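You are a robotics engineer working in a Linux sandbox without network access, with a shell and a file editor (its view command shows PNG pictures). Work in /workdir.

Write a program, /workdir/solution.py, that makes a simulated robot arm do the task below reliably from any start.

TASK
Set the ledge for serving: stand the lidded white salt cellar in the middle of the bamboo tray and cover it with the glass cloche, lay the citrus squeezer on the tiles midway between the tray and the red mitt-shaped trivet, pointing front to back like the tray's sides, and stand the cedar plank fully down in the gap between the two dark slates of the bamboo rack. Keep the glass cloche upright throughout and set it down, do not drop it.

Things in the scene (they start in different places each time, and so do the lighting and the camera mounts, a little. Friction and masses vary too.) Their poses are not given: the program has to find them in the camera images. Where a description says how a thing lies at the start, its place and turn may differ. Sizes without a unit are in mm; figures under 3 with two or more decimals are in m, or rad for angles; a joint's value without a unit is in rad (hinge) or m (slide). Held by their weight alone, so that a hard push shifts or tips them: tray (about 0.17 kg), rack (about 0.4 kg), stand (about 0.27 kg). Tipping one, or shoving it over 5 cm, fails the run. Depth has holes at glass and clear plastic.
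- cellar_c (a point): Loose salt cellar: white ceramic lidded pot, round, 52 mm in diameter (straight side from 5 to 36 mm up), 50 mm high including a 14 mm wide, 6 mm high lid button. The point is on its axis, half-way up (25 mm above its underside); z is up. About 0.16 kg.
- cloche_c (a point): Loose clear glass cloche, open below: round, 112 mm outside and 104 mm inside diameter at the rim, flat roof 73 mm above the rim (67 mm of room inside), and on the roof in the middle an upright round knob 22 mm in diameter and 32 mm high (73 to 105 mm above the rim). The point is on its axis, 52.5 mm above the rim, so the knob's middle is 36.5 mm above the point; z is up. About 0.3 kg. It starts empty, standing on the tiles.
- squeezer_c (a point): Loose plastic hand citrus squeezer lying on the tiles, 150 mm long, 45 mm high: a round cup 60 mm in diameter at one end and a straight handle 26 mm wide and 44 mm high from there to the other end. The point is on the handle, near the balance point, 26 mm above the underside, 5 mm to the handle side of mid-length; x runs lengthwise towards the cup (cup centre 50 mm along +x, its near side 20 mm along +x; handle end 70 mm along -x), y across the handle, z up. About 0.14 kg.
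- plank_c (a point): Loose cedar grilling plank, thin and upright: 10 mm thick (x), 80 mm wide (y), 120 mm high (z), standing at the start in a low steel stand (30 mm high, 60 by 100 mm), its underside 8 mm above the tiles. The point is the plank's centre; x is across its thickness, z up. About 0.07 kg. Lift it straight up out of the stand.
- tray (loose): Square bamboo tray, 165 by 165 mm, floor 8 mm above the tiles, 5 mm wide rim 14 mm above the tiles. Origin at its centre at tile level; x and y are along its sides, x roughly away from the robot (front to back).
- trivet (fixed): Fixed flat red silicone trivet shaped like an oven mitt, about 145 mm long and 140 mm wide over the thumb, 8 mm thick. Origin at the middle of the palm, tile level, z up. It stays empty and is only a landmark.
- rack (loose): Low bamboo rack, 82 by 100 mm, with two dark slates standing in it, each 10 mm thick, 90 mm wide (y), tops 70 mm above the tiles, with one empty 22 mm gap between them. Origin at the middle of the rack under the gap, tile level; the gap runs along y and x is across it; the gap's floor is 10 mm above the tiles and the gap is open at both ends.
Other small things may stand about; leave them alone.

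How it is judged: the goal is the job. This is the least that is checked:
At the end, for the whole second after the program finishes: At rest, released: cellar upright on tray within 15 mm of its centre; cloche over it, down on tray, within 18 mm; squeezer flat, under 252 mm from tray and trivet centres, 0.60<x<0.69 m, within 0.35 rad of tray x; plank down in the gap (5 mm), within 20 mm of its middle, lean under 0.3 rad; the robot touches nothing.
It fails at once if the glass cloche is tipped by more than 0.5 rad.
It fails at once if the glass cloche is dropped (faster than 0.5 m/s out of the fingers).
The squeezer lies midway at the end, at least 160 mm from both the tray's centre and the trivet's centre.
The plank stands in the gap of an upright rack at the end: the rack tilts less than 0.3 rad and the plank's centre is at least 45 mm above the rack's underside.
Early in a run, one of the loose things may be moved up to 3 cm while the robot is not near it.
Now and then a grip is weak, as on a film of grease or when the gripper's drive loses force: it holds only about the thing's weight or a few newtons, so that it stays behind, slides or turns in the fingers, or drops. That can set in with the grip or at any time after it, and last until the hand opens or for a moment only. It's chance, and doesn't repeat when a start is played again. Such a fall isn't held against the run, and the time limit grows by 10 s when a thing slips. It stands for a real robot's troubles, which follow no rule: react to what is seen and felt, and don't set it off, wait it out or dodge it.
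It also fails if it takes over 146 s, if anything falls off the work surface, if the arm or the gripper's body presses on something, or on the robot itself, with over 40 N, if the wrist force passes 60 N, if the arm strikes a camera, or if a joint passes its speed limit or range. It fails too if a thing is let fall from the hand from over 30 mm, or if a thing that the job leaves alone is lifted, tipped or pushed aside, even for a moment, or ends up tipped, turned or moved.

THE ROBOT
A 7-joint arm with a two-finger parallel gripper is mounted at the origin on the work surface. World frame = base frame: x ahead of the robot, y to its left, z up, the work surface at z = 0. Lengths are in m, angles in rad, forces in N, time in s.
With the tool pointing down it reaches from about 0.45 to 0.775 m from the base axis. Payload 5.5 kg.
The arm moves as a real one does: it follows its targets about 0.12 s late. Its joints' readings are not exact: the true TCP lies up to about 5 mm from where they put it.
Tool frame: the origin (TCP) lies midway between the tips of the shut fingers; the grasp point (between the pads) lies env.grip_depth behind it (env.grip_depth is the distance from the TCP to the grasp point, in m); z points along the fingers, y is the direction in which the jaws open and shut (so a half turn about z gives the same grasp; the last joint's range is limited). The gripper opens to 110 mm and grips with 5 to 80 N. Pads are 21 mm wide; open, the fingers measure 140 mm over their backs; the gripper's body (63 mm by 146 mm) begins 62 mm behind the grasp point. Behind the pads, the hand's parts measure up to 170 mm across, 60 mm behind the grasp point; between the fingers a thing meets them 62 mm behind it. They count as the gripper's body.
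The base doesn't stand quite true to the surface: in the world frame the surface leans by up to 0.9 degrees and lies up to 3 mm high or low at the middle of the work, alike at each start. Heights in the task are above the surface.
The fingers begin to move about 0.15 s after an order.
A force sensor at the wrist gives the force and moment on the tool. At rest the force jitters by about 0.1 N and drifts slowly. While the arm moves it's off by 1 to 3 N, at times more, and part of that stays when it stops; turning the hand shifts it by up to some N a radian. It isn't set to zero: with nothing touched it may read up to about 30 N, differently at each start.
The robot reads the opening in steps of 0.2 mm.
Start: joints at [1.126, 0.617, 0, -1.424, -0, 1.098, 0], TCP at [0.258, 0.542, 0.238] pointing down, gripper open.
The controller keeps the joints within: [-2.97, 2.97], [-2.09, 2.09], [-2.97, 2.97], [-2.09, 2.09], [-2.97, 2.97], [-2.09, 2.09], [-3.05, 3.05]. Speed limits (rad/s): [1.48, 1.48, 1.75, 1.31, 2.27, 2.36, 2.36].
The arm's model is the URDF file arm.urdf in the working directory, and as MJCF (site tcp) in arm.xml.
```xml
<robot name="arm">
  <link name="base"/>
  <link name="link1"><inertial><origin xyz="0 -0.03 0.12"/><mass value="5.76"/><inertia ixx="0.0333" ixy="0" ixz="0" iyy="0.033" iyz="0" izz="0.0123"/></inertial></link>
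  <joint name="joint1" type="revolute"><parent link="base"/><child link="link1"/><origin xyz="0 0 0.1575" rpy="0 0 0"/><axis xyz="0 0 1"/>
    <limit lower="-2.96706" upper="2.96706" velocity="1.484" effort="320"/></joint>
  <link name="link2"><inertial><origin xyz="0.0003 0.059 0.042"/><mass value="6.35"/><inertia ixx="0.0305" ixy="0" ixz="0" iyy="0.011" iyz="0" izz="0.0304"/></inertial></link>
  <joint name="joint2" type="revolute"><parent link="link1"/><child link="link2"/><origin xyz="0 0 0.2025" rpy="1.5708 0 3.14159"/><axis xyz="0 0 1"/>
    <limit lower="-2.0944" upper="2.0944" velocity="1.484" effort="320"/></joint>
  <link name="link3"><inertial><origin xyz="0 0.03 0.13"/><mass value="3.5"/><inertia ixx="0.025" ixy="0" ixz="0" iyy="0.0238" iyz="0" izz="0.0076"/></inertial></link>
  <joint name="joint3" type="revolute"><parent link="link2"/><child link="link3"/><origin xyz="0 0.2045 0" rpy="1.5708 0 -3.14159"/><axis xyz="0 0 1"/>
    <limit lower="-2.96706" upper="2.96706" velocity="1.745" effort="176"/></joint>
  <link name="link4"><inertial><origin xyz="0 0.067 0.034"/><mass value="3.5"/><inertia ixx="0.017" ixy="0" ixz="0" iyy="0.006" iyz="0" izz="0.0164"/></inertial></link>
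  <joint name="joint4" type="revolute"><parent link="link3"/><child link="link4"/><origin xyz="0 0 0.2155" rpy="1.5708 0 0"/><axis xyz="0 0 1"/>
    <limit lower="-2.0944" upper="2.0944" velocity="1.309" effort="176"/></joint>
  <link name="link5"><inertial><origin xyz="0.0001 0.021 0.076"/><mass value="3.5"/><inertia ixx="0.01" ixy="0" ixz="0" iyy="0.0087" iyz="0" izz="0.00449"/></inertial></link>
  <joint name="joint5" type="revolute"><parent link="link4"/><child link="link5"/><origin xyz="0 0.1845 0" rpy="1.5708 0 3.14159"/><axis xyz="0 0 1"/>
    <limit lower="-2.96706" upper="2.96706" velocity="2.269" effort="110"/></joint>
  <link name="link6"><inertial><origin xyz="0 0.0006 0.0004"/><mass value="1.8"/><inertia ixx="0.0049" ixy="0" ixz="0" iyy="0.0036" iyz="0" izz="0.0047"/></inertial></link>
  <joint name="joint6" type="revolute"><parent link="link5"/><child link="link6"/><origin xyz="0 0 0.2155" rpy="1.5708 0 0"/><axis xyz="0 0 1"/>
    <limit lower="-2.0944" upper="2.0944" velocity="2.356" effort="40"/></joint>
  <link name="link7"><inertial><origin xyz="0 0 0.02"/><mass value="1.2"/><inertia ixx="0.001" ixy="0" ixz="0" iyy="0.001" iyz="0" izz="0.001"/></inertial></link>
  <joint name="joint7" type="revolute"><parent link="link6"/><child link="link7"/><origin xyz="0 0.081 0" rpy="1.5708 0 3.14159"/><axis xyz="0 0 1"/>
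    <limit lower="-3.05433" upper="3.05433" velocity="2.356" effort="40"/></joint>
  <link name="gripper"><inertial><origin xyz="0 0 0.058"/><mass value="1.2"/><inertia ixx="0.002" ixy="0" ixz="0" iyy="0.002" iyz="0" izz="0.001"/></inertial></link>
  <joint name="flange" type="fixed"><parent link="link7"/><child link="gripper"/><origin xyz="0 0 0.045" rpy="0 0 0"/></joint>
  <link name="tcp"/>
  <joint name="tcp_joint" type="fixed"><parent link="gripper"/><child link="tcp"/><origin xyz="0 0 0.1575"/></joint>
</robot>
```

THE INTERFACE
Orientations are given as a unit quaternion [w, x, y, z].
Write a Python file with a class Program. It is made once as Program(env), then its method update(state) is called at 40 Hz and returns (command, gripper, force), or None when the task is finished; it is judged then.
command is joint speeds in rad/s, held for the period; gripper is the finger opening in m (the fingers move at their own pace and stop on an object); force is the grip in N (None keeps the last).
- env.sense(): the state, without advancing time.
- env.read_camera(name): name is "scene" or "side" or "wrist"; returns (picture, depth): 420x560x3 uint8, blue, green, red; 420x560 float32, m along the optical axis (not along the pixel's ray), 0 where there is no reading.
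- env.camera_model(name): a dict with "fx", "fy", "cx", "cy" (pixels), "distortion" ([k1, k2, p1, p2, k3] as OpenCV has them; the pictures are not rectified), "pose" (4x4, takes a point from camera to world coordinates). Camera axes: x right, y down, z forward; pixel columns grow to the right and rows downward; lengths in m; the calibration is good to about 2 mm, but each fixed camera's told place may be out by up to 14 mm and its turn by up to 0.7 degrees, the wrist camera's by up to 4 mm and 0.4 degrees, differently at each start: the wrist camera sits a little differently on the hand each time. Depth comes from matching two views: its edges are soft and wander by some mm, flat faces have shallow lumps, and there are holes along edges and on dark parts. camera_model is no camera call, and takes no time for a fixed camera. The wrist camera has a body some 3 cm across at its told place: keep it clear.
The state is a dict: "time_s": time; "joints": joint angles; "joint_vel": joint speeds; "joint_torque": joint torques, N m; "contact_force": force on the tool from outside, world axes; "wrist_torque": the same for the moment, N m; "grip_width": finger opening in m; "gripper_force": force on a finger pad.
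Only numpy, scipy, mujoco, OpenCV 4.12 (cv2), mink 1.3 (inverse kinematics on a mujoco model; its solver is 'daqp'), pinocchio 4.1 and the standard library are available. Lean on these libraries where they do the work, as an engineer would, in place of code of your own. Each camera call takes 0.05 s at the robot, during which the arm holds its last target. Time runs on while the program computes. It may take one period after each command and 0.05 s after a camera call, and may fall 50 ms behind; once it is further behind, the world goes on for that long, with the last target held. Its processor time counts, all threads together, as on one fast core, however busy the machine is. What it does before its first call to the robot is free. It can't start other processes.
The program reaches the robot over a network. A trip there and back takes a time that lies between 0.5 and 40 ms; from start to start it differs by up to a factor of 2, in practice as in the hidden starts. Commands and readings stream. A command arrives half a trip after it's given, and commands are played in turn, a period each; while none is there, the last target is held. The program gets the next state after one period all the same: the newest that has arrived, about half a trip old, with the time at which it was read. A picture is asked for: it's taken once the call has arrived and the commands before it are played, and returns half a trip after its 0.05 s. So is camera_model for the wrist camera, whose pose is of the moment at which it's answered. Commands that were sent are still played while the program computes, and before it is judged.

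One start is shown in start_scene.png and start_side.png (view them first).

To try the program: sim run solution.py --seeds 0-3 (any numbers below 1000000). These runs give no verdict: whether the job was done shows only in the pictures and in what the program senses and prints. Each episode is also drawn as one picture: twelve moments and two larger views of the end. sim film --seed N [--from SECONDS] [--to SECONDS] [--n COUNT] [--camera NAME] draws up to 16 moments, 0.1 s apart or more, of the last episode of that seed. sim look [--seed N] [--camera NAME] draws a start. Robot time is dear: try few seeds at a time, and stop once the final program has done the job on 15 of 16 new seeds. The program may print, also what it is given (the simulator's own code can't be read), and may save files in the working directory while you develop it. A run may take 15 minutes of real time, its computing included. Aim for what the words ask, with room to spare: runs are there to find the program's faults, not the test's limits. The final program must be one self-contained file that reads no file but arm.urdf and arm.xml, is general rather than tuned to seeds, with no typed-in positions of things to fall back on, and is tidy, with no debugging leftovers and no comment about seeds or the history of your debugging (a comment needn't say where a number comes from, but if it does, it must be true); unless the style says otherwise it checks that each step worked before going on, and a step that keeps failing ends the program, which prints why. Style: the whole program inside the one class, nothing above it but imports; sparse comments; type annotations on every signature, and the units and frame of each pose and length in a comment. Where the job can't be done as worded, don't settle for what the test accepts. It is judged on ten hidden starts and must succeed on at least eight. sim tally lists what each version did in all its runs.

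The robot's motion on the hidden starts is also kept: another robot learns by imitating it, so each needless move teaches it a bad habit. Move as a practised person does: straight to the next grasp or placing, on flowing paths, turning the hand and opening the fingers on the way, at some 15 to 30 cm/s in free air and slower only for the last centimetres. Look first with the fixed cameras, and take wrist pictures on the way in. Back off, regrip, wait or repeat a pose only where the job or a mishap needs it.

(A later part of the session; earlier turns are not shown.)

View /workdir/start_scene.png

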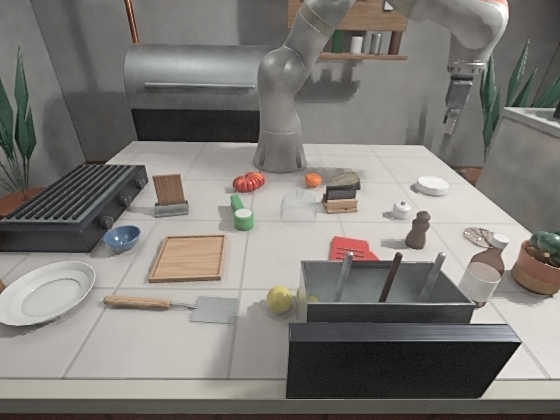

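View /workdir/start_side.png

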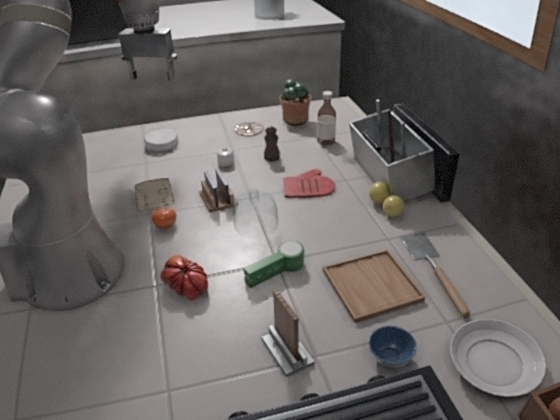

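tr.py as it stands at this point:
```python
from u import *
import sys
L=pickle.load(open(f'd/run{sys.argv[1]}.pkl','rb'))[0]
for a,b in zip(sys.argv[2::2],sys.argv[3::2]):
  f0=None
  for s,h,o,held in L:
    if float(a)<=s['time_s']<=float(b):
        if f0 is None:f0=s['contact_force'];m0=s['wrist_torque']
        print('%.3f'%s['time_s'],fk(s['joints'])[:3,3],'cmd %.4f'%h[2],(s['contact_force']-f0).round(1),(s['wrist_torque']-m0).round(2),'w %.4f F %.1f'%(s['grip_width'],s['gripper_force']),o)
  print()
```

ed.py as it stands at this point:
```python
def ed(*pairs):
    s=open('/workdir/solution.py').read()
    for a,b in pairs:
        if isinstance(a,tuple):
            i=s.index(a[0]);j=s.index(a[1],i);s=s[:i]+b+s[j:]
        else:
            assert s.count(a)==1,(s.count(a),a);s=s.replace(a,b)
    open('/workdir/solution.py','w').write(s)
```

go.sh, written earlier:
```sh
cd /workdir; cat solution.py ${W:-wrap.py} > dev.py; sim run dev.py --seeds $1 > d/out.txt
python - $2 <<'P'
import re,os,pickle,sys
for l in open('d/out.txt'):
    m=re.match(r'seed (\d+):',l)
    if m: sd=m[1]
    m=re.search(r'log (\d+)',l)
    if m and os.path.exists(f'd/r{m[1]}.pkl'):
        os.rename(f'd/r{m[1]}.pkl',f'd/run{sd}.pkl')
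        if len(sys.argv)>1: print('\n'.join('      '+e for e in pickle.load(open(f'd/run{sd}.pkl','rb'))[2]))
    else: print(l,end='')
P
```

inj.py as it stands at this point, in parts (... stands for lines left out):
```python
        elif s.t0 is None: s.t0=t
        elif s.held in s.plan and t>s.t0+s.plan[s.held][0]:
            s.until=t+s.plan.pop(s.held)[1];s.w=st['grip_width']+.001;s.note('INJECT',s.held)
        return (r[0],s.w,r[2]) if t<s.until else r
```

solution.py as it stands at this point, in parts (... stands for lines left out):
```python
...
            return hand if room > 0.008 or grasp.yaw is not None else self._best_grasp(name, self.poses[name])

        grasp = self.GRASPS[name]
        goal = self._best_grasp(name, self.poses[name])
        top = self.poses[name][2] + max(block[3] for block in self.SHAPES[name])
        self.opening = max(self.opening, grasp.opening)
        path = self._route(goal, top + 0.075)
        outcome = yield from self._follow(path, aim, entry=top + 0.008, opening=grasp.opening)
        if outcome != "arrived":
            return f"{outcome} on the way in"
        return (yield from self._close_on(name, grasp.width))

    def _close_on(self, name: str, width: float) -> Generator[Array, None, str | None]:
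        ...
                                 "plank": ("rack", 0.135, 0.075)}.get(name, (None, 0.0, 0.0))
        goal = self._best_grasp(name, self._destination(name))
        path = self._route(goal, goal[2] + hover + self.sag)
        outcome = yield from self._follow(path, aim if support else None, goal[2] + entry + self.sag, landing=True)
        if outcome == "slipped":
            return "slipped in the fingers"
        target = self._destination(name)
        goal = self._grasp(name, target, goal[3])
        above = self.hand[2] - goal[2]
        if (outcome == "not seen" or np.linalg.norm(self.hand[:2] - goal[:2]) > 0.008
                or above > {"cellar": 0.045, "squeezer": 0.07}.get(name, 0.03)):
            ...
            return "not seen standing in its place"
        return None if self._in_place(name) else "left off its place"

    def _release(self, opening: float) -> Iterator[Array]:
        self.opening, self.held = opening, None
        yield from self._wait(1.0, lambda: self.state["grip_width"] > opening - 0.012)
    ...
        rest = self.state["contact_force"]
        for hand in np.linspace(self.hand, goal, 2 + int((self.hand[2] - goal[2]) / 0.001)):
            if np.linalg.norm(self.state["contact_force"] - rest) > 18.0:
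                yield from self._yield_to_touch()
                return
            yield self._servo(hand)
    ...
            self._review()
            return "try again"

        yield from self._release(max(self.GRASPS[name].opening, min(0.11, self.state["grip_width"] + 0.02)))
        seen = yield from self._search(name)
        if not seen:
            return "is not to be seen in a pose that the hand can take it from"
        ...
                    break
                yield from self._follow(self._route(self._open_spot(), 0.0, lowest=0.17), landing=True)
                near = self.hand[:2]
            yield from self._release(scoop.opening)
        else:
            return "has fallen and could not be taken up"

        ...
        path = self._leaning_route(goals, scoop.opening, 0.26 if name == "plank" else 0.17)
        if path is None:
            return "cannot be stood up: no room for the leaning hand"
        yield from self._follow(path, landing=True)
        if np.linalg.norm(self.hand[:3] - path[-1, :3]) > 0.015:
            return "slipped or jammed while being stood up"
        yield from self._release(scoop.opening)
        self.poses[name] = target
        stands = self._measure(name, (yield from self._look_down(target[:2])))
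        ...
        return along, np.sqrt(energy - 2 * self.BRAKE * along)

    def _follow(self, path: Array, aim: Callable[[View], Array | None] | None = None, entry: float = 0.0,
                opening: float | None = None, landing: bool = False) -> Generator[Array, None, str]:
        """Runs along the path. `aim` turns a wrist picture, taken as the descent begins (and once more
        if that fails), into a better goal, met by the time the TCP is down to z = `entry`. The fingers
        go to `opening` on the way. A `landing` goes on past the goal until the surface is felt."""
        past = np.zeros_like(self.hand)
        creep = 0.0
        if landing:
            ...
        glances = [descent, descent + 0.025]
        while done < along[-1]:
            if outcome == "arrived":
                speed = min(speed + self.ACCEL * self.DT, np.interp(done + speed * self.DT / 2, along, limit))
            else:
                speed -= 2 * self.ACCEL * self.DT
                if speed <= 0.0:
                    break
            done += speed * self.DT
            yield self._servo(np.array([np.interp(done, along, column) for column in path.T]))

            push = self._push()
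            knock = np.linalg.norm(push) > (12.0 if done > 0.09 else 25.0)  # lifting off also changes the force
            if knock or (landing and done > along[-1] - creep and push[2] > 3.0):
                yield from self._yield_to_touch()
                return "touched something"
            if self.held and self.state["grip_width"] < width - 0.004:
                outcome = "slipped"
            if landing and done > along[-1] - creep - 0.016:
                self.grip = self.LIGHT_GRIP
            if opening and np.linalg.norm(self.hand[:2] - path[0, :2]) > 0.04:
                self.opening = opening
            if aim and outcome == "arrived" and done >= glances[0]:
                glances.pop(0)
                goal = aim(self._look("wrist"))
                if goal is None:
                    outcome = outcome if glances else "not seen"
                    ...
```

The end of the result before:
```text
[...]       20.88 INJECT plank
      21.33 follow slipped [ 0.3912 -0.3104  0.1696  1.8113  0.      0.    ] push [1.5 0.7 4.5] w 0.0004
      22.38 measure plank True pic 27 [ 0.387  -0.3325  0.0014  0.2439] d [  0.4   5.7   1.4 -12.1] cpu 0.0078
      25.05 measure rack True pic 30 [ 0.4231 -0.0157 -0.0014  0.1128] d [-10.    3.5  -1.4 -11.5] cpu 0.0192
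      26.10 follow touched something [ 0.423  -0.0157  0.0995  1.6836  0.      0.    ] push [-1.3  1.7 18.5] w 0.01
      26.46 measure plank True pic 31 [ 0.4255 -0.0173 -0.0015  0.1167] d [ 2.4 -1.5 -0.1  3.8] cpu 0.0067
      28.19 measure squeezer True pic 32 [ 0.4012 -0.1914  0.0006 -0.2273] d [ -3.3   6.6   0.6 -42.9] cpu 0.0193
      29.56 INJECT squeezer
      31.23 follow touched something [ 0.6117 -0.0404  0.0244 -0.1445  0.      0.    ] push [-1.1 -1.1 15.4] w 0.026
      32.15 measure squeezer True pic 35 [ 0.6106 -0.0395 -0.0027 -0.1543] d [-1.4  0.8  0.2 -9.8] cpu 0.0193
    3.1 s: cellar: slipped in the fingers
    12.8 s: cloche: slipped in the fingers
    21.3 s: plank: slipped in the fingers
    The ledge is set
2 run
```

```bash
cd /workdir; python tr.py 4 50.85 51.65 | cut -c1-110; sim film --seed 4 --from 50.9 --to 51.7 --n 8 --camera wrist;  cp $(ls -t pics/part_*_4.png | head -1) d/a.png
```

View /workdir/d/a.png

```text
50.858 [0.4779 0.0002 0.0171] cmd 0.0073 [0. 0. 0.] [0. 0. 0.] w 0.0980 F 0.0 0.098
50.883 [0.4779 0.0002 0.0149] cmd 0.0069 [-0.3  0.4 -0.6] [-0.01  0.02  0.01] w 0.0980 F 0.0 0.098
50.908 [0.4779 0.0002 0.0131] cmd 0.0067 [-0.2  0.3 -0.4] [0.01 0.01 0.  ] w 0.0980 F 0.0 0.098
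50.933 [0.4779 0.0002 0.0115] cmd 0.0067 [-0.8  0.2 -0.1] [0.   0.03 0.01] w 0.0980 F 0.0 0.0
50.958 [0.4779 0.0002 0.0102] cmd 0.0067 [-0.6  0.2 -0.9] [0.   0.03 0.  ] w 0.0980 F 0.0 0.0
51.167 [0.4779 0.0002 0.0069] cmd 0.0067 [0.2 0.2 1.1] [ 0.03 -0.03 -0.05] w 0.0838 F 0.0 0.0
51.192 [0.4779 0.0002 0.0069] cmd 0.0067 [-0.9  0.5  2.7] [0.31 0.02 0.06] w 0.0797 F 18.0 0.0
51.217 [0.4779 0.0002 0.0069] cmd 0.0067 [-0.8  0.1  3.1] [0.31 0.04 0.05] w 0.0797 F 18.0 0.0
51.242 [0.4779 0.0003 0.0069] cmd 0.0072 [-1.  -0.1  3.5] [0.33 0.05 0.07] w 0.0797 F 18.0 0.0
51.267 [0.4779 0.0003 0.0069] cmd 0.0082 [-1.  -0.3  3.6] [0.35 0.06 0.06] w 0.0797 F 18.0 0.0
51.292 [0.4779 0.0003 0.0069] cmd 0.0097 [-0.7  0.3  2.4] [0.26 0.03 0.06] w 0.0797 F 18.0 0.0
51.317 [0.4779 0.0002 0.0069] cmd 0.0117 [-0.6  0.2 -0.2] [-0.02  0.01 -0.  ] w 0.0797 F 17.9 0.0
51.342 [0.4779 0.0002 0.0072] cmd 0.0142 [-1.   0.2 -0.4] [-0.06  0.02  0.01] w 0.0797 F 17.9 0.0
51.367 [0.4779 0.0002 0.0077] cmd 0.0172 [-0.7  0.4  0.1] [-0.    0.05  0.05] w 0.0797 F 13.5 0.0
51.392 [0.4778 0.0002 0.0085] cmd 0.0207 [-0.6  1.  -0.2] [-0.06  0.02  0.01] w 0.0799 F 5.7 0.0
51.417 [0.4778 0.0003 0.0098] cmd 0.0247 [-0.3  0.5 -1.3] [-0.05  0.   -0.01] w 0.0799 F 3.2 0.0
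51.442 [0.4778 0.0002 0.0114] cmd 0.0292 [-0.6  0.8 -1.2] [-0.05  0.01 -0.01] w 0.0799 F 2.6 0.0
51.467 [0.4778 0.0003 0.0135] cmd 0.0342 [-0.8  1.2 -1.2] [-0.03  0.01 -0.01] w 0.0797 F 2.4 0.0
51.492 [0.4778 0.0002 0.0161] cmd 0.0397 [-0.5  0.3 -0.4] [-0.03 -0.08 -0.08] w 0.0783 F 1.0 0.0
51.517 [0.4778 0.0002 0.0192] cmd 0.0442 [-0.9  0.8 -1.5] [-0.02  0.03  0.02] w 0.0607 F 0.0 0.0
51.542 [0.4778 0.0002 0.0227] cmd 0.0477 [-0.4  0.7 -1.1] [-0.02  0.01  0.01] w 0.0398 F 0.0 0.0
51.567 [0.4779 0.0002 0.0267] cmd 0.0502 [-0.6  0.3  0.5] [-0.01  0.02 -0.  ] w 0.0234 F 0.0 0.0
51.592 [0.4779 0.0002 0.031 ] cmd 0.0517 [-0.5 -0.3  1.2] [ 0.07  0.01 -0.  ] w 0.0139 F 0.0 0.0
51.617 [0.478  0.0002 0.0352] cmd 0.0522 [-1.1 -0.8  1. ] [0.1  0.02 0.  ] w 0.0082 F 0.0 0.0
51.642 [0.478  0.0002 0.0391] cmd 0.0522 [-1.1  0.2  2.8] [ 0.14  0.01 -0.  ] w 0.0049 F 0.0 0.0

picture: /workdir/pics/part_5_4.png
```

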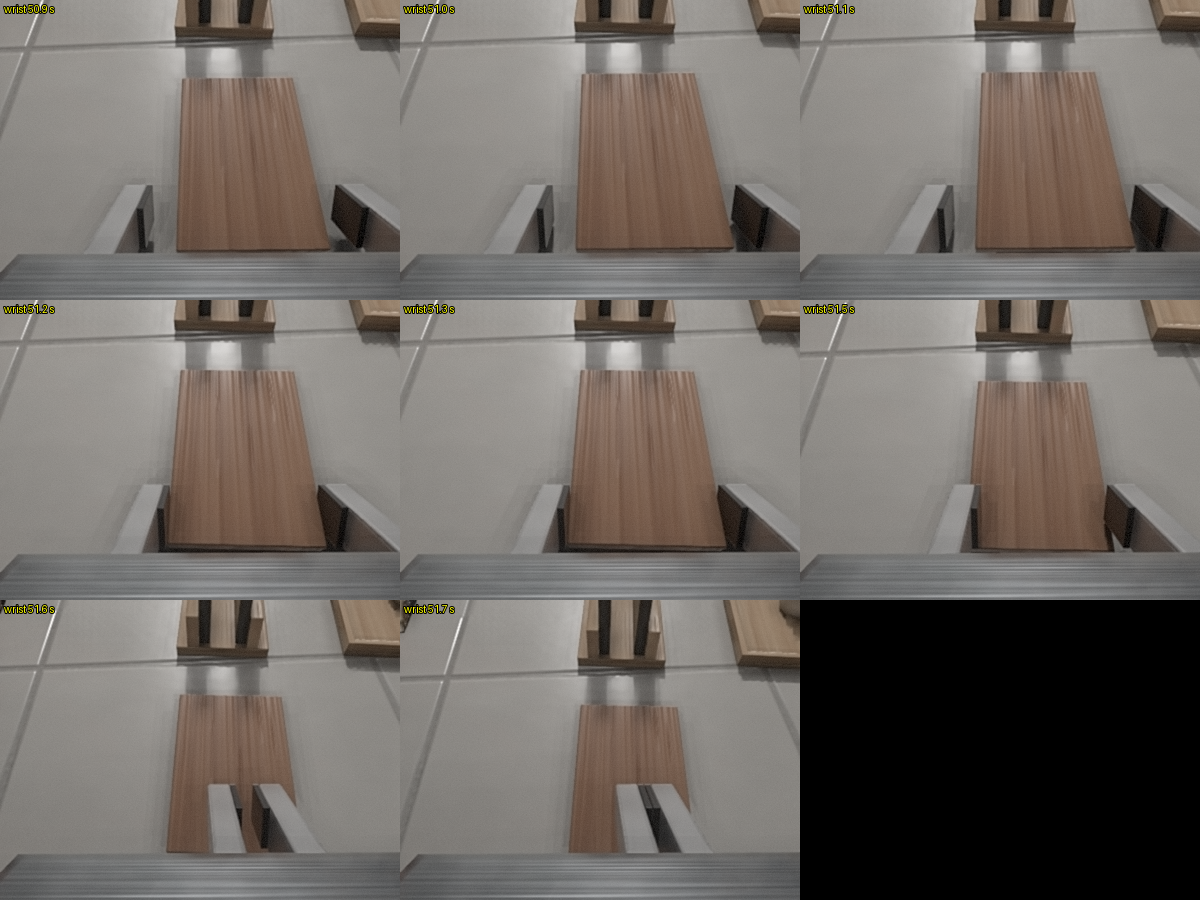

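```bash
cd /workdir; python - <<'E'
from ed import ed
ed(('''            if self.held and self.state["grip_width"] < width - 0.004:
                outcome = "slipped"
''','''            if self.held and self.state["grip_width"] < width - 0.004:
                outcome = "slipped"
                if self.hand[2] < level - 0.001:  # do not follow it down
                    yield from self._halt()
                    break
            lifting = self.hand[2] > level and np.linalg.norm(self.hand[:2] - path[0, :2]) < 0.03
            if wary and lifting and outcome == "arrived" and self.state["gripper_force"] < 0.35 * self.grip:
                outcome = "weakened"
'''),
('            done += speed * self.DT\n','            done, level = done + speed * self.DT, self.hand[2]\n'),
('''opening: float | None = None, landing: bool = False) ->''','''opening: float | None = None, landing: bool = False, wary: bool = False,
                top_speed: float = CRUISE) ->'''),
('until the surface is felt."""','until the surface is felt.\n        A `wary` lift stops if the grip fades. Returns how the move ended."""'),
('speed = min(speed + self.ACCEL * self.DT, np.interp(done + speed * self.DT / 2, along, limit))','allowed = np.interp(done + speed * self.DT / 2, along, limit)\n                speed = min(speed + self.ACCEL * self.DT, allowed, top_speed)'),
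('''        outcome = yield from self._follow(path, aim if support else None, goal[2] + entry + self.sag, landing=True)
''','''        outcome = yield from self._follow(path, aim if support else None, goal[2] + entry + self.sag,
                                          landing=True, wary=self._at_grasp(name))
        if outcome == "weakened":
            yield from self._put_back(path)
            return "the grip went weak"
'''),
('    def _release(self','''    def _at_grasp(self, name: str) -> bool:
        """Whether the fingers are around the thing where it was last seen standing."""
        miss = (self._grasp(name, self.poses[name], self.hand[3]) - self.hand) * self.METRIC
        return bool(np.linalg.norm(miss) < 0.005)

    def _put_back(self, path: Array) -> Iterator[Array]:
        """Retraces an interrupted lift and lets go."""
        yield from self._wait(0.25)
        if self.state["grip_width"] > self.GRASPS[self.held].width - 0.004:
            reached = np.argmin(np.linalg.norm((path - self.hand) * self.METRIC, axis=1))
            back = self._resample(np.vstack([self.hand, path[max(reached - 1, 0)::-1]]))
            yield from self._follow(back, landing=True, top_speed=0.08)
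            yield from self._release(self.GRASPS[self.held].opening)

    def _release(self'''),
(('        goal = self._best_grasp(name, self.poses[name])\n        top','        return (yield from self._close_on(name, grasp'),'''        if not self._at_grasp(name):
            goal = self._best_grasp(name, self.poses[name])
            top = self.poses[name][2] + max(block[3] for block in self.SHAPES[name])
            self.opening = max(self.opening, grasp.opening)
            outcome = yield from self._follow(self._route(goal, top + 0.075), aim, top + 0.008, grasp.opening)
            if outcome != "arrived":
                return f"{outcome} on the way in"
'''),
('''        yield from self._release(max(self.GRASPS[name].opening, min(0.11, self.state["grip_width"] + 0.02)))
''','''        if not self.opening:
            yield from self._release(np.clip(self.state["grip_width"] + 0.02, self.GRASPS[name].opening, 0.11))
        if self._measure(name, self._look("wrist")):
            return "in place" if self._in_place(name) else "try again"
'''),
(('        yield from self._follow(path, landing=True)\n        if np','        yield from self._release(scoop.opening)\n        self.poses'),'''        if (yield from self._follow(path, landing=True)) == "slipped":
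            yield from self._wait(0.4)
            yield from self._release(scoop.opening)
            self.poses[name] = fallen.pose
            return "try again"
        if np.linalg.norm(self.hand[:3] - path[-1, :3]) > 0.015:
            return "met something while being stood up"
'''))
s=open('solution.py').read().replace('_yield_to_touch','_halt');open('solution.py','w').write(s)
s=open('inj.py').read().replace("return (r[0],s.w,r[2]) if t<s.until else r","if r[1]>0: s.until=-1\n        return (r[0],r[1],5.) if t<s.until else r");open('inj2.py','w').write(s)
E
echo '{"cellar":[0.05,9],"cloche":[0.1,9],"squeezer":[0.0,9],"plank":[0.15,9]}' > d/plan.json;  W=inj2.py bash go.sh 12-12 v | grep -v -E "printed|drawn|errors|arrived"; cat -n solution.py
```

```text
seed 12: ran (32.99 s, 0.9 s of it while the program computed)
  peaks (forces smoothed over 0.04 s; joint_speed as a share of its limit): {'wrist_N': 18.09, 'joint_speed': 0.49}
      2.58 measure cellar True pic 3 [ 0.4883  0.0431 -0.0038  0.    ] d [-2.3 -5.3 -3.8  0. ] cpu 0.0039
      3.50 REVIEW moved cloche [0.0206 0.0087 0.     0.    ]
      3.70 INJECT cellar
      3.75 follow weakened [0.4883 0.0431 0.0122 0.926  0.     0.    ] push [-0.3  0.6 -2.1] w 0.0519
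      4.58 follow touched something [0.4882 0.043  0.006  0.926  0.     0.    ] push [-1.8  0.1 12.1] w 0.0519
      4.98 measure cellar True pic 6 [ 0.4889  0.0444 -0.0033  0.    ] d [0.7 1.4 0.5 0. ] cpu 0.0034
      6.58 measure tray True pic 9 [ 0.5893 -0.1806 -0.0022 -0.0984] d [  3.3  -2.2  -2.2 -15.7] cpu 0.016
      7.70 follow touched something [ 0.5892 -0.1806  0.0152  0.926   0.      0.    ] push [-4.8  1.5 21.4] w 0.0517
      8.02 measure cellar True pic 10 [ 0.59   -0.1794 -0.0019 -0.0984] d [0.7 1.2 0.3 0. ] cpu 0.004
      9.32 measure plank True pic 11 [ 0.414  -0.12   -0.0007 -0.0189] d [ -0.6  -1.5  -0.7 -59.1] cpu 0.008
      10.65 INJECT plank
      10.75 follow weakened [ 0.414  -0.1198  0.1223  1.5518  0.      0.    ] push [ 0.2 -1.6 -0.5] w 0.01
      11.75 follow touched something [ 0.4139 -0.12    0.0984  1.5519  0.      0.    ] push [-0.4  0.3 11. ] w 0.01
      12.22 measure plank True pic 14 [ 0.4136 -0.1185 -0.0009 -0.0238] d [-0.3  1.5 -0.2 -4.9] cpu 0.004
      14.83 measure rack True pic 17 [ 0.4113  0.3773 -0.0063 -0.28  ] d [ -6.3  -0.9  -6.3 -63.6] cpu 0.0157
      15.83 follow touched something [0.4113 0.3773 0.0955 1.2908 0.     0.    ] push [ 0.1  3.5 15.4] w 0.01
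      16.20 measure plank True pic 18 [ 0.4112  0.3789 -0.0063 -0.2707] d [-0.1  1.6 -0.   9.3] cpu 0.004
      17.17 measure cloche True pic 19 [ 0.4445  0.2248 -0.0049  0.    ] d [ 4.9 -5.3 -4.9  0. ] cpu 0.0
      18.34 INJECT cloche
      18.42 follow weakened [0.4445 0.2248 0.0876 1.0908 0.     0.    ] push [-0.2  0.  -3.7] w 0.0219
      19.27 follow touched something [0.4445 0.2248 0.075  1.0908 0.     0.    ] push [-1.7 -0.5 12. ] w 0.0219
      19.71 measure cloche True pic 22 [ 0.4453  0.2261 -0.0049  0.    ] d [ 0.8  1.3 -0.   0. ] cpu 0.004
      22.86 follow touched something [ 0.5892 -0.1806  0.0861  1.0908  0.      0.    ] push [-3.5  1.2 21.7] w 0.0217
      23.20 measure cloche True pic 25 [ 0.5899 -0.1787 -0.0018  0.    ] d [ 0.7  2.   0.5 98.4] cpu 0.004
      24.98 measure squeezer True pic 26 [ 0.3595 -0.3602  0.0017 -0.3949] d [  2.9   9.9   1.7 -77.7] cpu 0.016
      26.06 INJECT squeezer
      26.08 follow weakened [ 0.3595 -0.3602  0.0182 -0.3949  0.      0.    ] push [-0.3 -0.2  0.5] w 0.026
      26.66 follow touched something [ 0.3595 -0.3602  0.0166 -0.3949  0.      0.    ] push [-0.6  1.6 10.7] w 0.026
      27.10 measure squeezer True pic 29 [ 0.3601 -0.3596  0.0014 -0.4029] d [ 0.6  0.6 -0.4 -8. ] cpu 0.016
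      30.31 follow touched something [ 0.6149  0.0126  0.0112 -0.0984  0.      0.    ] push [-5.2  1.2 20.2] w 0.026
      30.62 measure squeezer True pic 32 [ 0.6153  0.0132 -0.004  -0.1052] d [ 0.3  0.7  0.1 -6.8] cpu 0.02
    4.8 s: cellar: the grip went weak
    12.1 s: plank: the grip went weak
    19.5 s: cloche: the grip went weak
    26.9 s: squeezer: the grip went weak
    The ledge is set
1 run
     1	from collections import deque
     2	from itertools import permutations, product
     3	from types import SimpleNamespace as View
     4	from typing import Any, Callable, Generator, Iterator
     5	
     6	import cv2
     7	import mink
     8	import mujoco
     9	import numpy as np
    10	from numpy import ndarray as Array
    11	from scipy.ndimage import uniform_filter1d
    12	from scipy.optimize import least_squares
    13	from scipy.spatial import ConvexHull, KDTree
    14	from scipy.spatial.transform import Rotation
    15	
    16	
    17	class Program:
    18	    """Sets the ledge: cellar and cloche on the tray, squeezer beside it, plank in the rack.
    19	
    20	    Units are m, rad, s and N throughout. A thing's `pose` is [x, y, z, yaw] in the world frame,
    21	    z being the level of the tiles under it. A `hand` pose is the TCP's [x, y, z, yaw, lean, roll] in
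    22	    the world frame: yaw is the bearing of the camera side (tool -x), the jaws close across it, and
    23	    with no lean (about tool y, positive lowers the camera) or roll the fingers point straight down.
    24	    A `height` is measured from the tiles.
    25	    """
    26	
    27	    # Upright blocks in each thing's frame, m: (centre x, half x, half y or None if round, height).
    28	    SHAPES = {
    29	        "cellar": [(0.0, 0.026, None, 0.050)],
    30	        "cloche": [(0.0, 0.056, None, 0.073), (0.0, 0.011, None, 0.105)],
    31	        "squeezer": [(0.050, 0.030, None, 0.045), (-0.020, 0.050, 0.013, 0.044)],
    32	        "plank": [(0.0, 0.005, 0.040, 0.130)],
    33	        "rack": [(-0.016, 0.005, 0.045, 0.070), (0.016, 0.005, 0.045, 0.070)],
    34	        "rack base": [(0.0, 0.041, 0.050, 0.010), (0.0, 0.030, 0.050, 0.035)],
    35	        "stand": [(0.0, 0.030, 0.050, 0.008), (0.0, 0.015, 0.050, 0.030)],
    36	        "trivet": [(0.0, 0.085, None, 0.008)],
    37	        "tray": [(0.0, 0.0825, 0.0825, 0.014)],
    38	    }
    39	    # Grasps, m: TCP above the thing's underside, its width between the pads, the opening on
    40	    # the way in, and the hand's yaw in the thing's frame (None: any).
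    41	    GRASPS = {
    42	        "cellar": View(tcp=0.010, width=0.052, opening=0.080, yaw=None),
    43	        "cloche": View(tcp=0.079, width=0.022, opening=0.056, yaw=None),
    44	        "squeezer": View(tcp=0.015, width=0.026, opening=0.056, yaw=0.0),
    45	        "plank": View(tcp=0.090, width=0.010, opening=0.056, yaw=np.pi / 2),
    46	    }
    47	    # Ways to lie from which a thing can be stood up, m: the width gripped, the opening on the way
    48	    # in, the gripped point's distance behind the TCP, its height over the thing's middle as it lies
    49	    # (proud) and over the tiles at the end, and the hand's final yaws in the support's frame.
    50	    SCOOPS = {
    51	        "cellar on its side": View(width=0.052, opening=0.068, depth=0.006, proud=0.0, height=0.030,
    52	                                   yaws=np.arange(16) * np.pi / 8),
    53	        "plank on its face": View(width=0.080, opening=0.098, depth=0.0, proud=0.005, height=0.105,
    54	                                  yaws=np.zeros(1)),
    55	        "plank on its edge": View(width=0.010, opening=0.044, depth=0.006, proud=0.022, height=0.095,
    56	                                  yaws=np.array([-0.5, 0.5]) * np.pi),
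    57	    }
    58	    SQUEEZER_X = (0.612, 0.678)  # world x, m: the task's band less a margin
    59	    DT = 0.025
    60	    CRUISE, CREEP = 0.28, 0.012  # m/s
    61	    ACCEL, BRAKE, SWERVE = 0.8, 0.5, 1.1  # m/s^2
    62	    METRIC = np.array([1.0, 1.0, 1.0, 0.17, 0.35, 0.35])  # m of path per unit of a hand pose
    63	    MARGIN = 0.022  # m, kept from obstacles in transit
    64	    INNER_REACH = 0.44  # m from the base axis
    65	    JOINT_SPEEDS = (1.48, 1.48, 1.75, 1.31, 2.27, 2.36, 2.36)  # rad/s
    66	    GRIP = 18.0  # N
    67	    LIGHT_GRIP = 9.0  # N, for the last centimetres: the pads give way before a touch gets hard
    68	    TRIES = 5
    69	
    70	    def __init__(self, env: Any) -> None:
    71	        cv2.setNumThreads(1)
    72	        self.env = env
    73	        model = mujoco.MjModel.from_xml_path("arm.xml")
    74	        self.arm, self.probe = mink.Configuration(model), mink.Configuration(model)
    75	        self.reach = mink.FrameTask("tcp", "site", position_cost=1.0, orientation_cost=0.5)
    76	        self.elbow = mink.PostureTask(model, cost=np.array([0, 0, 0.02, 0, 0, 0, 0]))
    77	        self.elbow.set_target(np.zeros(7))
    78	        speeds = {f"joint{i + 1}": 0.85 * v for i, v in enumerate(self.JOINT_SPEEDS)}
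    79	        self.limits = [mink.ConfigurationLimit(model, min_distance_from_limits=0.015),
    80	                       mink.VelocityLimit(model, speeds)]
    81	
    82	        self.cameras = {name: env.camera_model(name) for name in ("scene", "side", "wrist")}
    83	        self.rays = {name: self._pixel_rays(cam) for name, cam in self.cameras.items()}
    84	        self.state = env.sense()
    85	        self.arm.update(self.state["joints"])
    86	        tool = self._tool_frame(self.state["joints"])
    87	        self.mount = np.linalg.inv(tool) @ self.cameras["wrist"]["pose"]  # camera to tool frame
    88	        self.hand = np.r_[tool[:3, 3], np.arctan2(-tool[1, 0], -tool[0, 0]), 0.0, 0.0]  # as commanded
    89	        self.opening, self.grip = 0.11, self.GRIP
    90	        self.held: str | None = None
    91	        self.sag = 0.0  # m that the held thing may have slid down in the fingers
    92	        self.forces: deque[Array] = deque([self.state["contact_force"]] * 16, maxlen=16)
    93	
    94	        self.poses: dict[str, Array] = {}
    95	        self.measured: set[str] = set()  # by the wrist camera
    96	        self.soundings: list[Array] = []  # world xyz of the tiles at those things
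    97	        self.tints: dict[str, Array] = {}
    98	        # Per fixed camera: what it last saw, its world xy errors as the wrist camera revealed
    99	        # them, and the [x, y, height] points of everything that is no part of the job.
   100	        self.sightings: dict[str, dict[str, View]] = {"scene": {}, "side": {}}
   101	        self.errors: dict[str, dict[str, Array]] = {"scene": {}, "side": {}}
   102	        self.clutter: dict[str, Array] = {}
   103	        self.script = self._job()
   104	
   105	    def update(self, state: dict) -> tuple[Array, float, float] | None:
   106	        self.state = state
   107	        self.forces.append(state["contact_force"])
   108	        speeds = next(self.script, None)
   109	        return None if speeds is None else (speeds, self.opening, self.grip)
   110	
   111	    # ---------------------------------------------------------------- the job
   112	
   113	    def _job(self) -> Iterator[Array]:
   114	        missing = self._survey()
   115	        if missing:
   116	            print("Stopping: cannot find", ", ".join(missing))
   117	            return
   118	        for name in self._order():
   119	            for _ in range(self.TRIES):
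   120	                fault = None if self.held else (yield from self._pick(name))
   121	                fault = fault or (yield from self._place(name))
   122	                if not fault:
   123	                    break
   124	                print(f"{self.state['time_s']:.1f} s: {name}: {fault}")
   125	                outcome = yield from self._recover(name)
   126	                if outcome == "in place":
   127	                    break
   128	                if outcome != "try again":
   129	                    print(f"Stopping: the {name} {outcome}")
   130	                    return
   131	            else:
   132	                print(f"Stopping: the {name} failed {self.TRIES} times")
   133	                return
   134	        clear = self._safe_level(self.hand, self._obstacles(self.poses), self._hand_blocks(self.opening))
   135	        yield from self._follow(self._line(self._at_level(clear + 0.01)))
   136	        print("The ledge is set")
   137	
   138	    def _order(self) -> tuple[str, ...]:
   139	        """The shortest round that leaves the hand room; the cellar's trip also measures the tray."""
   140	        def cost(order: tuple[str, ...]) -> float:
   141	            poses, at, total = dict(self.poses), self.hand[:2], 0.0
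   142	            for name in order:
   143	                total += np.linalg.norm(poses[name][:2] - at)
   144	                if self.GRASPS[name].yaw is not None:
   145	                    others = self._obstacles(poses, without=name)
   146	                    room = self._room(self._grasp(name, poses[name]), others,
   147	                                      self._hand_blocks(self.GRASPS[name].opening)[:2])
   148	                    total += 100 * max(0.0, 0.012 - room)
   149	                poses[name] = targets[name]
   150	                at = targets[name][:2]
   151	            return total
   152	
   153	        targets = {name: self._destination(name) for name in self.GRASPS}
   154	        return min((o for o in permutations(self.GRASPS)
   155	                    if o.index("cellar") < min(o.index("cloche"), o.index("squeezer"))), key=cost)
   156	
   157	    def _pick(self, name: str) -> Generator[Array, None, str | None]:
   158	        """Grips the thing; returns what went wrong, if anything."""
   159	        def aim(view: View) -> Array | None:
   160	            if not self._measure(name, view):
   161	                return None
   162	            hand = self._grasp(name, self.poses[name], goal[3])
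   163	            room = self._room(hand, self._obstacles(self.poses, without=name), self._hand_blocks(grasp.opening))
   164	            return hand if room > 0.008 or grasp.yaw is not None else self._best_grasp(name, self.poses[name])
   165	
   166	        grasp = self.GRASPS[name]
   167	        if not self._at_grasp(name):
   168	            goal = self._best_grasp(name, self.poses[name])
   169	            top = self.poses[name][2] + max(block[3] for block in self.SHAPES[name])
   170	            self.opening = max(self.opening, grasp.opening)
   171	            outcome = yield from self._follow(self._route(goal, top + 0.075), aim, top + 0.008, grasp.opening)
   172	            if outcome != "arrived":
   173	                return f"{outcome} on the way in"
   174	        return (yield from self._close_on(name, grasp.width))
   175	
   176	    def _close_on(self, name: str, width: float) -> Generator[Array, None, str | None]:
   177	        """Shuts the fingers, glancing at the rest of the ledge meanwhile."""
   178	        self.opening, self.grip = 0.0, self.GRIP
   179	        for sightings in self.sightings.values():
   180	            sightings.pop(name, None)
   181	        yield self._servo(self.hand)
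   182	        self._review()
   183	        yield from self._wait(0.6, lambda: self.state["gripper_force"] > 0.8 * self.GRIP)
   184	        yield from self._wait(0.05)
   185	        if abs(self.state["grip_width"] - width) > 0.005:
   186	            return f"the fingers closed to {self.state['grip_width'] * 1000:.0f} mm"
   187	        if self.state["gripper_force"] < 0.4 * self.GRIP:
   188	            return "the grip is weak"
   189	        self.held, self.sag = name, 0.0
   190	        return None
   191	
   192	    def _place(self, name: str) -> Generator[Array, None, str | None]:
   193	        """Sets the held thing down where it belongs; returns what went wrong, if anything."""
   194	        def aim(view: View) -> Array | None:
   195	            if not self._measure(support, view):
< truncated lines 235-910 >
...) + np.pi / 2, np.pi)
   872	            best, found = np.linalg.norm(misfit), View(pose=self._on_tiles(view, centre, yaw), area=len(xy))
   873	        return found
   874	
   875	    def _patches(self, view: View, colour: Array) -> Iterator[tuple[tuple[Array, Array], Array]]:
   876	        """Broad, flat patches of a colour: their pixels and world xy."""
   877	        for pixels in self._clusters(view, view.warm & colour & (view.height < 0.022)):
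   878	            xy = self._cast(view, *pixels, np.array([0.008]))[:, 0].astype(np.float32)
   879	            if min(cv2.minAreaRect(xy)[1]) > 0.09 and np.linalg.norm(xy.mean(axis=0)) < 0.79:
   880	                yield pixels, xy
   881	
   882	    def _find_tray(self, view: View) -> View | None:
   883	        for _, xy in self._patches(view, view.yellowness > 0.2 * view.redness):
   884	            pose = self._match("tray", view, self._on_tiles(view, np.median(xy, axis=0), 0.0))
   885	            if pose is not None:
   886	                return View(pose=pose, area=len(xy))
   887	        return None
   888	
   889	    def _find_trivet(self, view: View) -> View | None:
   890	        """The reddest patch of the right size; its palm is what lies deep inside its outline."""
   891	        cell, best, found = 0.002, 0.0, None  # m
   892	        for pixels, xy in self._patches(view, view.yellowness < 0.25 * view.redness):
   893	            cells = ((xy - xy.min(axis=0)) / cell).round().astype(int) + 10
   894	            plan = np.zeros(cells.max(axis=0) + 11, np.uint8)
   895	            plan[tuple(cells.T)] = 1
   896	            plan = cv2.morphologyEx(plan, cv2.MORPH_CLOSE, np.ones((9, 9)))
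   897	            inside = cv2.distanceTransform(plan, cv2.DIST_L2, 5) * cell
   898	            red, yellow = np.median(view.redness[pixels]), np.median(view.yellowness[pixels])
   899	            if 0.034 < inside.max() < 0.07 and yellow < 0.1 * red and red * inside.max() > best:
   900	                palm = xy.min(axis=0) + (np.argwhere(inside > 0.7 * inside.max()).mean(axis=0) - 10) * cell
   901	                best, found = red * inside.max(), View(pose=self._on_tiles(view, palm, 0.0), area=len(xy))
   902	        return found
   903	
   904	    def _find_cloche(self, view: View) -> View | None:
   905	        """Fits the cloche's silhouette to the hole that its glass leaves in the depth picture."""
   906	        heights = np.r_[np.linspace(0.0, 0.073, 12), np.linspace(0.08, 0.105, 5)]
   907	        radii = np.interp(heights, [0.0, 0.043, 0.073, 0.074], [0.056, 0.056, 0.048, 0.011])
   908	        holes = cv2.morphologyEx((view.depth == 0).astype(np.uint8), cv2.MORPH_OPEN, np.ones((9, 9)))
   909	        hidden = cv2.dilate(((view.depth > 0) & (view.height > 0.05)).astype(np.uint8), np.ones((11, 11)))
   910	        hidden[[0, -1]] = hidden[:, [0, -1]] = 1
   911	        best, found = 0.6, None
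   912	        for outline in cv2.findContours(holes, cv2.RETR_EXTERNAL, cv2.CHAIN_APPROX_NONE)[0]:
   913	            columns, rows = outline[::1 + len(outline) // 200, 0].T
   914	            middle = self._cast(view, rows, columns, np.array([0.04]))[:, 0]
   915	            start, free = middle.mean(axis=0), hidden[rows, columns] == 0
   916	            if free.sum() < 25 or not 0.35 < np.linalg.norm(start) < 0.82 or np.ptp(middle, axis=0).min() < 0.07:
   917	                continue
   918	            floor = self._floor("cloche", start) if self.clutter else 0.0
   919	            passes = self._cast(view, rows[free], columns[free], heights + floor)
   920	            slack = 0.002 if view.camera == "wrist" else 0.006
   921	            fit = least_squares(lambda xy: (np.linalg.norm(passes - xy, axis=2) - radii).min(axis=1),
   922	                                start, loss="soft_l1", f_scale=slack / 2, xtol=1e-4, max_nfev=20)
   923	            agreement = np.mean(np.abs(fit.fun) < slack)
   924	            if agreement > best:
   925	                best, found = agreement, View(pose=self._on_tiles(view, fit.x, 0.0), area=cv2.contourArea(outline))
   926	        return found
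   927	
   928	    def _find_fallen(self, name: str, view: View) -> View | None:
   929	        """A thing on its side, world frame: its rough pose, its `scoop`, its upward `face`, and its
   930	        `holds` as (point to grip, direction of the end that becomes its top)."""
   931	        if name == "plank":
   932	            return self._find_plank_on_face(view) or self._find_plank_on_edge(view)
   933	        seen = self._find(name, view) if (name, view.camera) == ("cellar", "wrist") else None
   934	        return self._fit_fallen_cellar(view, seen.pose) if seen else None
   935	
   936	    def _fit_fallen_cellar(self, view: View, pose: Array) -> View | None:
   937	        """Fits the pot's surface of revolution; None if it stands upright."""
   938	        def misfit(guess: Array) -> Array:
   939	            offsets = points - guess[:3]
   940	            axis = Rotation.from_euler("ZY", guess[3:]).apply([1.0, 0.0, 0.0])
   941	            return profile.query(np.c_[offsets @ axis, np.linalg.norm(np.cross(offsets, axis), axis=1)])[0]
   942	
   943	        # Along the axis from the middle of the body, and radius, m.
   944	        corners = np.array([[-22, 0], [-22, 21], [-17, 26], [14, 25], [21, 17], [22, 7], [28, 7], [28, 0]]) / 1000
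   945	        profile = KDTree(np.linspace(corners[:-1], corners[1:], 60).reshape(-1, 2))
   946	        mask = (self._around(view, pose, 0.038) & ~view.warm & (view.shade > 0.7)
   947	                & (view.height > 0.02) & (view.height < 0.07))
   948	        points = np.c_[view.x[mask], view.y[mask], view.height[mask] + pose[2]][::1 + mask.sum() // 600]
   949	        middle = [*pose[:2], np.percentile(points[:, 2], 90) - 0.025]
   950	        starts = [(yaw, 0.0) for yaw in np.arange(6) * np.pi / 3] + [(0.0, -1.5)]
   951	        best = min((least_squares(misfit, [*middle, *angles], x_scale=[0.01] * 3 + [0.3] * 2, loss="soft_l1",
   952	                                  f_scale=0.002, max_nfev=20) for angles in starts), key=lambda fit: fit.cost).x
   953	        lid = Rotation.from_euler("ZY", best[3:]).apply([1.0, 0.0, 0.0])
   954	        if lid[2] > 0.7:
   955	            return None
   956	        holds = [(best[:3], np.r_[lid[:2] / np.linalg.norm(lid[:2]), 0.0])] if lid[2] > -0.4 else []
   957	        return View(pose=pose, scoop=self.SCOOPS["cellar on its side"], face=np.eye(3)[2], holds=holds)
   958	
   959	    def _find_plank_on_edge(self, view: View) -> View | None:
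   960	        cut, slack = (0.07, 0.01) if view.camera == "wrist" else (0.055, 0.025)  # m
   961	        for pixels in self._clusters(view, view.warm & (view.height > cut) & (view.height < 0.14)):
   962	            middle, sides, angle = cv2.minAreaRect(np.c_[view.x[pixels], view.y[pixels]])
   963	            if abs(max(sides) - 0.12) < slack and min(sides) < 2.2 * slack and view.height[pixels].max() < 0.1:
   964	                pose = self._on_tiles(view, np.array(middle), 0.0)
   965	                centre = pose[:3] + [0.0, 0.0, np.median(view.height[pixels]) - 0.018]
   966	                axis = np.r_[self._turn(np.radians(angle))[:, np.argmax(sides)], 0.0]
   967	                return View(pose=pose, scoop=self.SCOOPS["plank on its edge"], face=np.eye(3)[2],
   968	                            holds=[(centre + 0.025 * top, top) for top in (axis, -axis)])
   969	        return None
   970	
   971	    def _find_plank_on_face(self, view: View) -> View | None:
   972	        mask = view.warm & (view.yellowness > 0.2 * view.redness) & (view.height > 0.004) & (view.height < 0.08)
   973	        for name, half in (("tray", (0.087, 0.087)), ("rack", (0.048, 0.055))):
   974	            pose = self.poses[name]
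   975	            mask &= (np.abs((np.dstack([view.x, view.y]) - pose[:2]) @ self._turn(pose[3])) > half).any(axis=2)
   976	        if view.camera == "wrist":
   977	            mask = cv2.morphologyEx(mask.astype(np.uint8), cv2.MORPH_OPEN, np.ones((5, 5))) > 0
   978	        for pixels in self._clusters(view, mask):
   979	            points = np.c_[view.x[pixels], view.y[pixels], view.height[pixels]]
   980	            points[:, 2] += points[:, :2] @ view.plane[:2] + view.plane[2]
   981	            axes = np.linalg.eigh(np.cov(points.T))[1]
   982	            local = (points @ axes).astype(np.float32)
   983	            middle, sides, angle = cv2.minAreaRect(local[:, 1:].copy())
   984	            centre = axes @ np.r_[np.median(local[:, 0]), middle]
   985	            if (np.abs(np.sort(sides) - [0.083, 0.123]).max() < 0.014 and abs(axes[2, 0]) > 0.8
   986	                    and local[:, 0].std() < 0.003 and np.linalg.norm(centre[:2]) > 0.39):
   987	                axis = axes[:, 1:] @ self._turn(np.radians(angle))[:, np.argmax(sides)]
   988	                face = axes[:, 0] * np.sign(axes[2, 0])
   989	                return View(pose=self._on_tiles(view, centre[:2], 0.0), scoop=self.SCOOPS["plank on its face"],
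   990	                            face=face, holds=[(centre + 0.035 * top, top) for top in (axis, -axis)])
   991	        return None
   992	
   993	    def _find_clutter(self, view: View) -> Array:
   994	        sharp = cv2.morphologyEx(view.depth, cv2.MORPH_GRADIENT, np.ones((3, 3))) < 0.022
   995	        mask = view.work & sharp & (view.height > 0.02) & (view.height < 0.21)
   996	        points = np.c_[view.x[mask], view.y[mask], view.height[mask]]
   997	        for name, radius in (("cellar", 0.06), ("squeezer", 0.105), ("plank", 0.085), ("rack", 0.09)):
   998	            pose = self.sightings[view.camera].get(name, View(pose=self.poses[name])).pose
   999	            own = (np.linalg.norm(points[:, :2] - pose[:2], axis=1) < radius) \
  1000	                & (points[:, 2] < self.SHAPES[name][0][3] + 0.012)
  1001	            points = points[~own]
  1002	        points = points[np.argsort(-points[:, 2])]
  1003	        return points[np.unique(np.round(points[:, :2] / 0.01) @ [1000, 1], return_index=True)[1]]
  1004	
  1005	    def _match(self, name: str, view: View, guess: Array) -> Array | None:
  1006	        """Slides and turns the outline of the thing's top over a plan view at the top's height,
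  1007	        in which +1 is that top, -1 is anything lower, and 0 is hidden."""
  1008	        cell, play = 0.0015, 38  # m; cells that the thing may lie from the guess
  1009	        half = min(72, int(max(abs(x) + np.hypot(hx, hy or 0.0) for x, hx, hy, _ in self.SHAPES[name]) / cell) + 1)
  1010	        span = half + play
  1011	        nearby = cv2.getStructuringElement(cv2.MORPH_ELLIPSE, (2 * play - 1,) * 2)
  1012	        # Height of the outline, and the band of heights that count as the top.
  1013	        level, low, high = np.array({
  1014	            "cellar": (0.035, 0.028, 0.058), "squeezer": (0.042, 0.034, 0.054), "plank": (0.120, 0.107, 0.133),
  1015	            "rack": (0.070, 0.058, 0.080), "tray": (0.012, 0.004, 0.022)}[name]
  1016	        ) + (self._floor(name, guess) if name in self.GRASPS else 0.0)
  1017	        top = view.warm & (view.height > 0.002) if name == "tray" else view.height > low
  1018	        if name == "cellar":
  1019	            top &= (view.redness > -15) & (view.yellowness < 25)
  1020	        votes = np.where(top, np.float32(1), np.float32(-1)) * ((view.depth > 0) & (view.height < high))
  1021	
  1022	        corner = guess[:2] - span * cell
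  1023	        to_world = np.array([[cell, 0, corner[0]], [0, cell, corner[1]], [0, 0, 1]])
  1024	        to_world[2] = view.plane @ to_world + [0, 0, level]
  1025	        to_world[:, 2] -= view.pose[:3, 3]
  1026	        camera = self.cameras[view.camera]
  1027	        maps = cv2.initUndistortRectifyMap(self._intrinsics(camera), camera["distortion"],
  1028	                                           np.linalg.inv(view.pose[:3, :3].T @ to_world), np.eye(3),
  1029	                                           (2 * span + 1,) * 2, cv2.CV_32FC1)
  1030	        plan = cv2.GaussianBlur(cv2.remap(cv2.blur(votes, (3, 3)), *maps, cv2.INTER_LINEAR), (0, 0), 1.2)
  1031	
  1032	        grid = (np.dstack(np.meshgrid(*[np.arange(-half, half + 1)] * 2)) * cell).astype(np.float32)
  1033	
  1034	        def trial(yaw: float) -> View:
  1035	            u, v = cv2.split(cv2.transform(grid, self._turn(-yaw)))
  1036	            outside = np.min([cv2.magnitude(u - x, v) - hx if hy is None
  1037	                              else np.maximum(np.abs(u - x) - hx, np.abs(v) - hy)
  1038	                              for x, hx, hy, _ in self.SHAPES[name]], axis=0)
  1039	            stencil = np.clip(0.5 - outside / (2 * cell), 0.0, 1.0)
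  1040	            scores = cv2.matchTemplate(plan, stencil, cv2.TM_CCORR)
  1041	            _, score, _, (i, j) = cv2.minMaxLoc(scores[1:-1, 1:-1], nearby)
  1042	            peak = [i + 1 + self._vertex(scores[j + 1, i:i + 3]), j + 1 + self._vertex(scores[j:j + 3, i + 1])]
  1043	            visible = np.sum(stencil * np.abs(plan[j + 1:j + 2 * half + 2, i + 1:i + 2 * half + 2]))
  1044	            return View(yaw=yaw, score=score, xy=corner + (np.array(peak) + half) * cell,
  1045	                        cover=score / stencil.sum(), purity=score / max(visible, 1.0))
  1046	
  1047	        yaw = guess[3]
  1048	        if name != "cellar":
  1049	            step, count = 0.07, 4 if name == "tray" else 7
  1050	            yaws = yaw + step * np.arange(-count, count + 1)
  1051	            totals = [trial(turn).score for turn in yaws]
  1052	            k = int(np.argmax(totals[1:-1]))
  1053	            yaw = yaws[k + 1] + step * self._vertex(totals[k:k + 3])
  1054	        best = trial(yaw)
  1055	        return self._on_tiles(view, best.xy, best.yaw) if best.cover > 0.3 and best.purity > 0.7 else None
  1056	
  1057	    # ---------------------------------------------------------------- small geometry
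  1058	
  1059	    @staticmethod
  1060	    def _on_tiles(view: View, xy: Array, yaw: float) -> Array:
  1061	        return np.r_[xy, view.plane @ np.r_[xy, 1.0], yaw]
  1062	
  1063	    @staticmethod
  1064	    def _around(view: View, pose: Array, radius: float) -> Array:
  1065	        return view.work & (np.hypot(view.x - float(pose[0]), view.y - float(pose[1])) < radius)
  1066	
  1067	    @staticmethod
  1068	    def _vertex(three: Array | list[float]) -> float:
  1069	        """Where a parabola through three evenly spaced scores peaks, in steps from the middle."""
  1070	        a, b, c = three
  1071	        return float(np.clip((c - a) / max(2 * (2 * b - a - c), 1e-6), -1.0, 1.0))
  1072	
  1073	    @staticmethod
  1074	    def _turn(yaw: float) -> Array:
  1075	        return np.array([[np.cos(yaw), -np.sin(yaw)], [np.sin(yaw), np.cos(yaw)]])
  1076	
  1077	    @staticmethod
  1078	    def _wrap(angle: float, period: float) -> float:
  1079	        return (angle + period / 2) % period - period / 2
```

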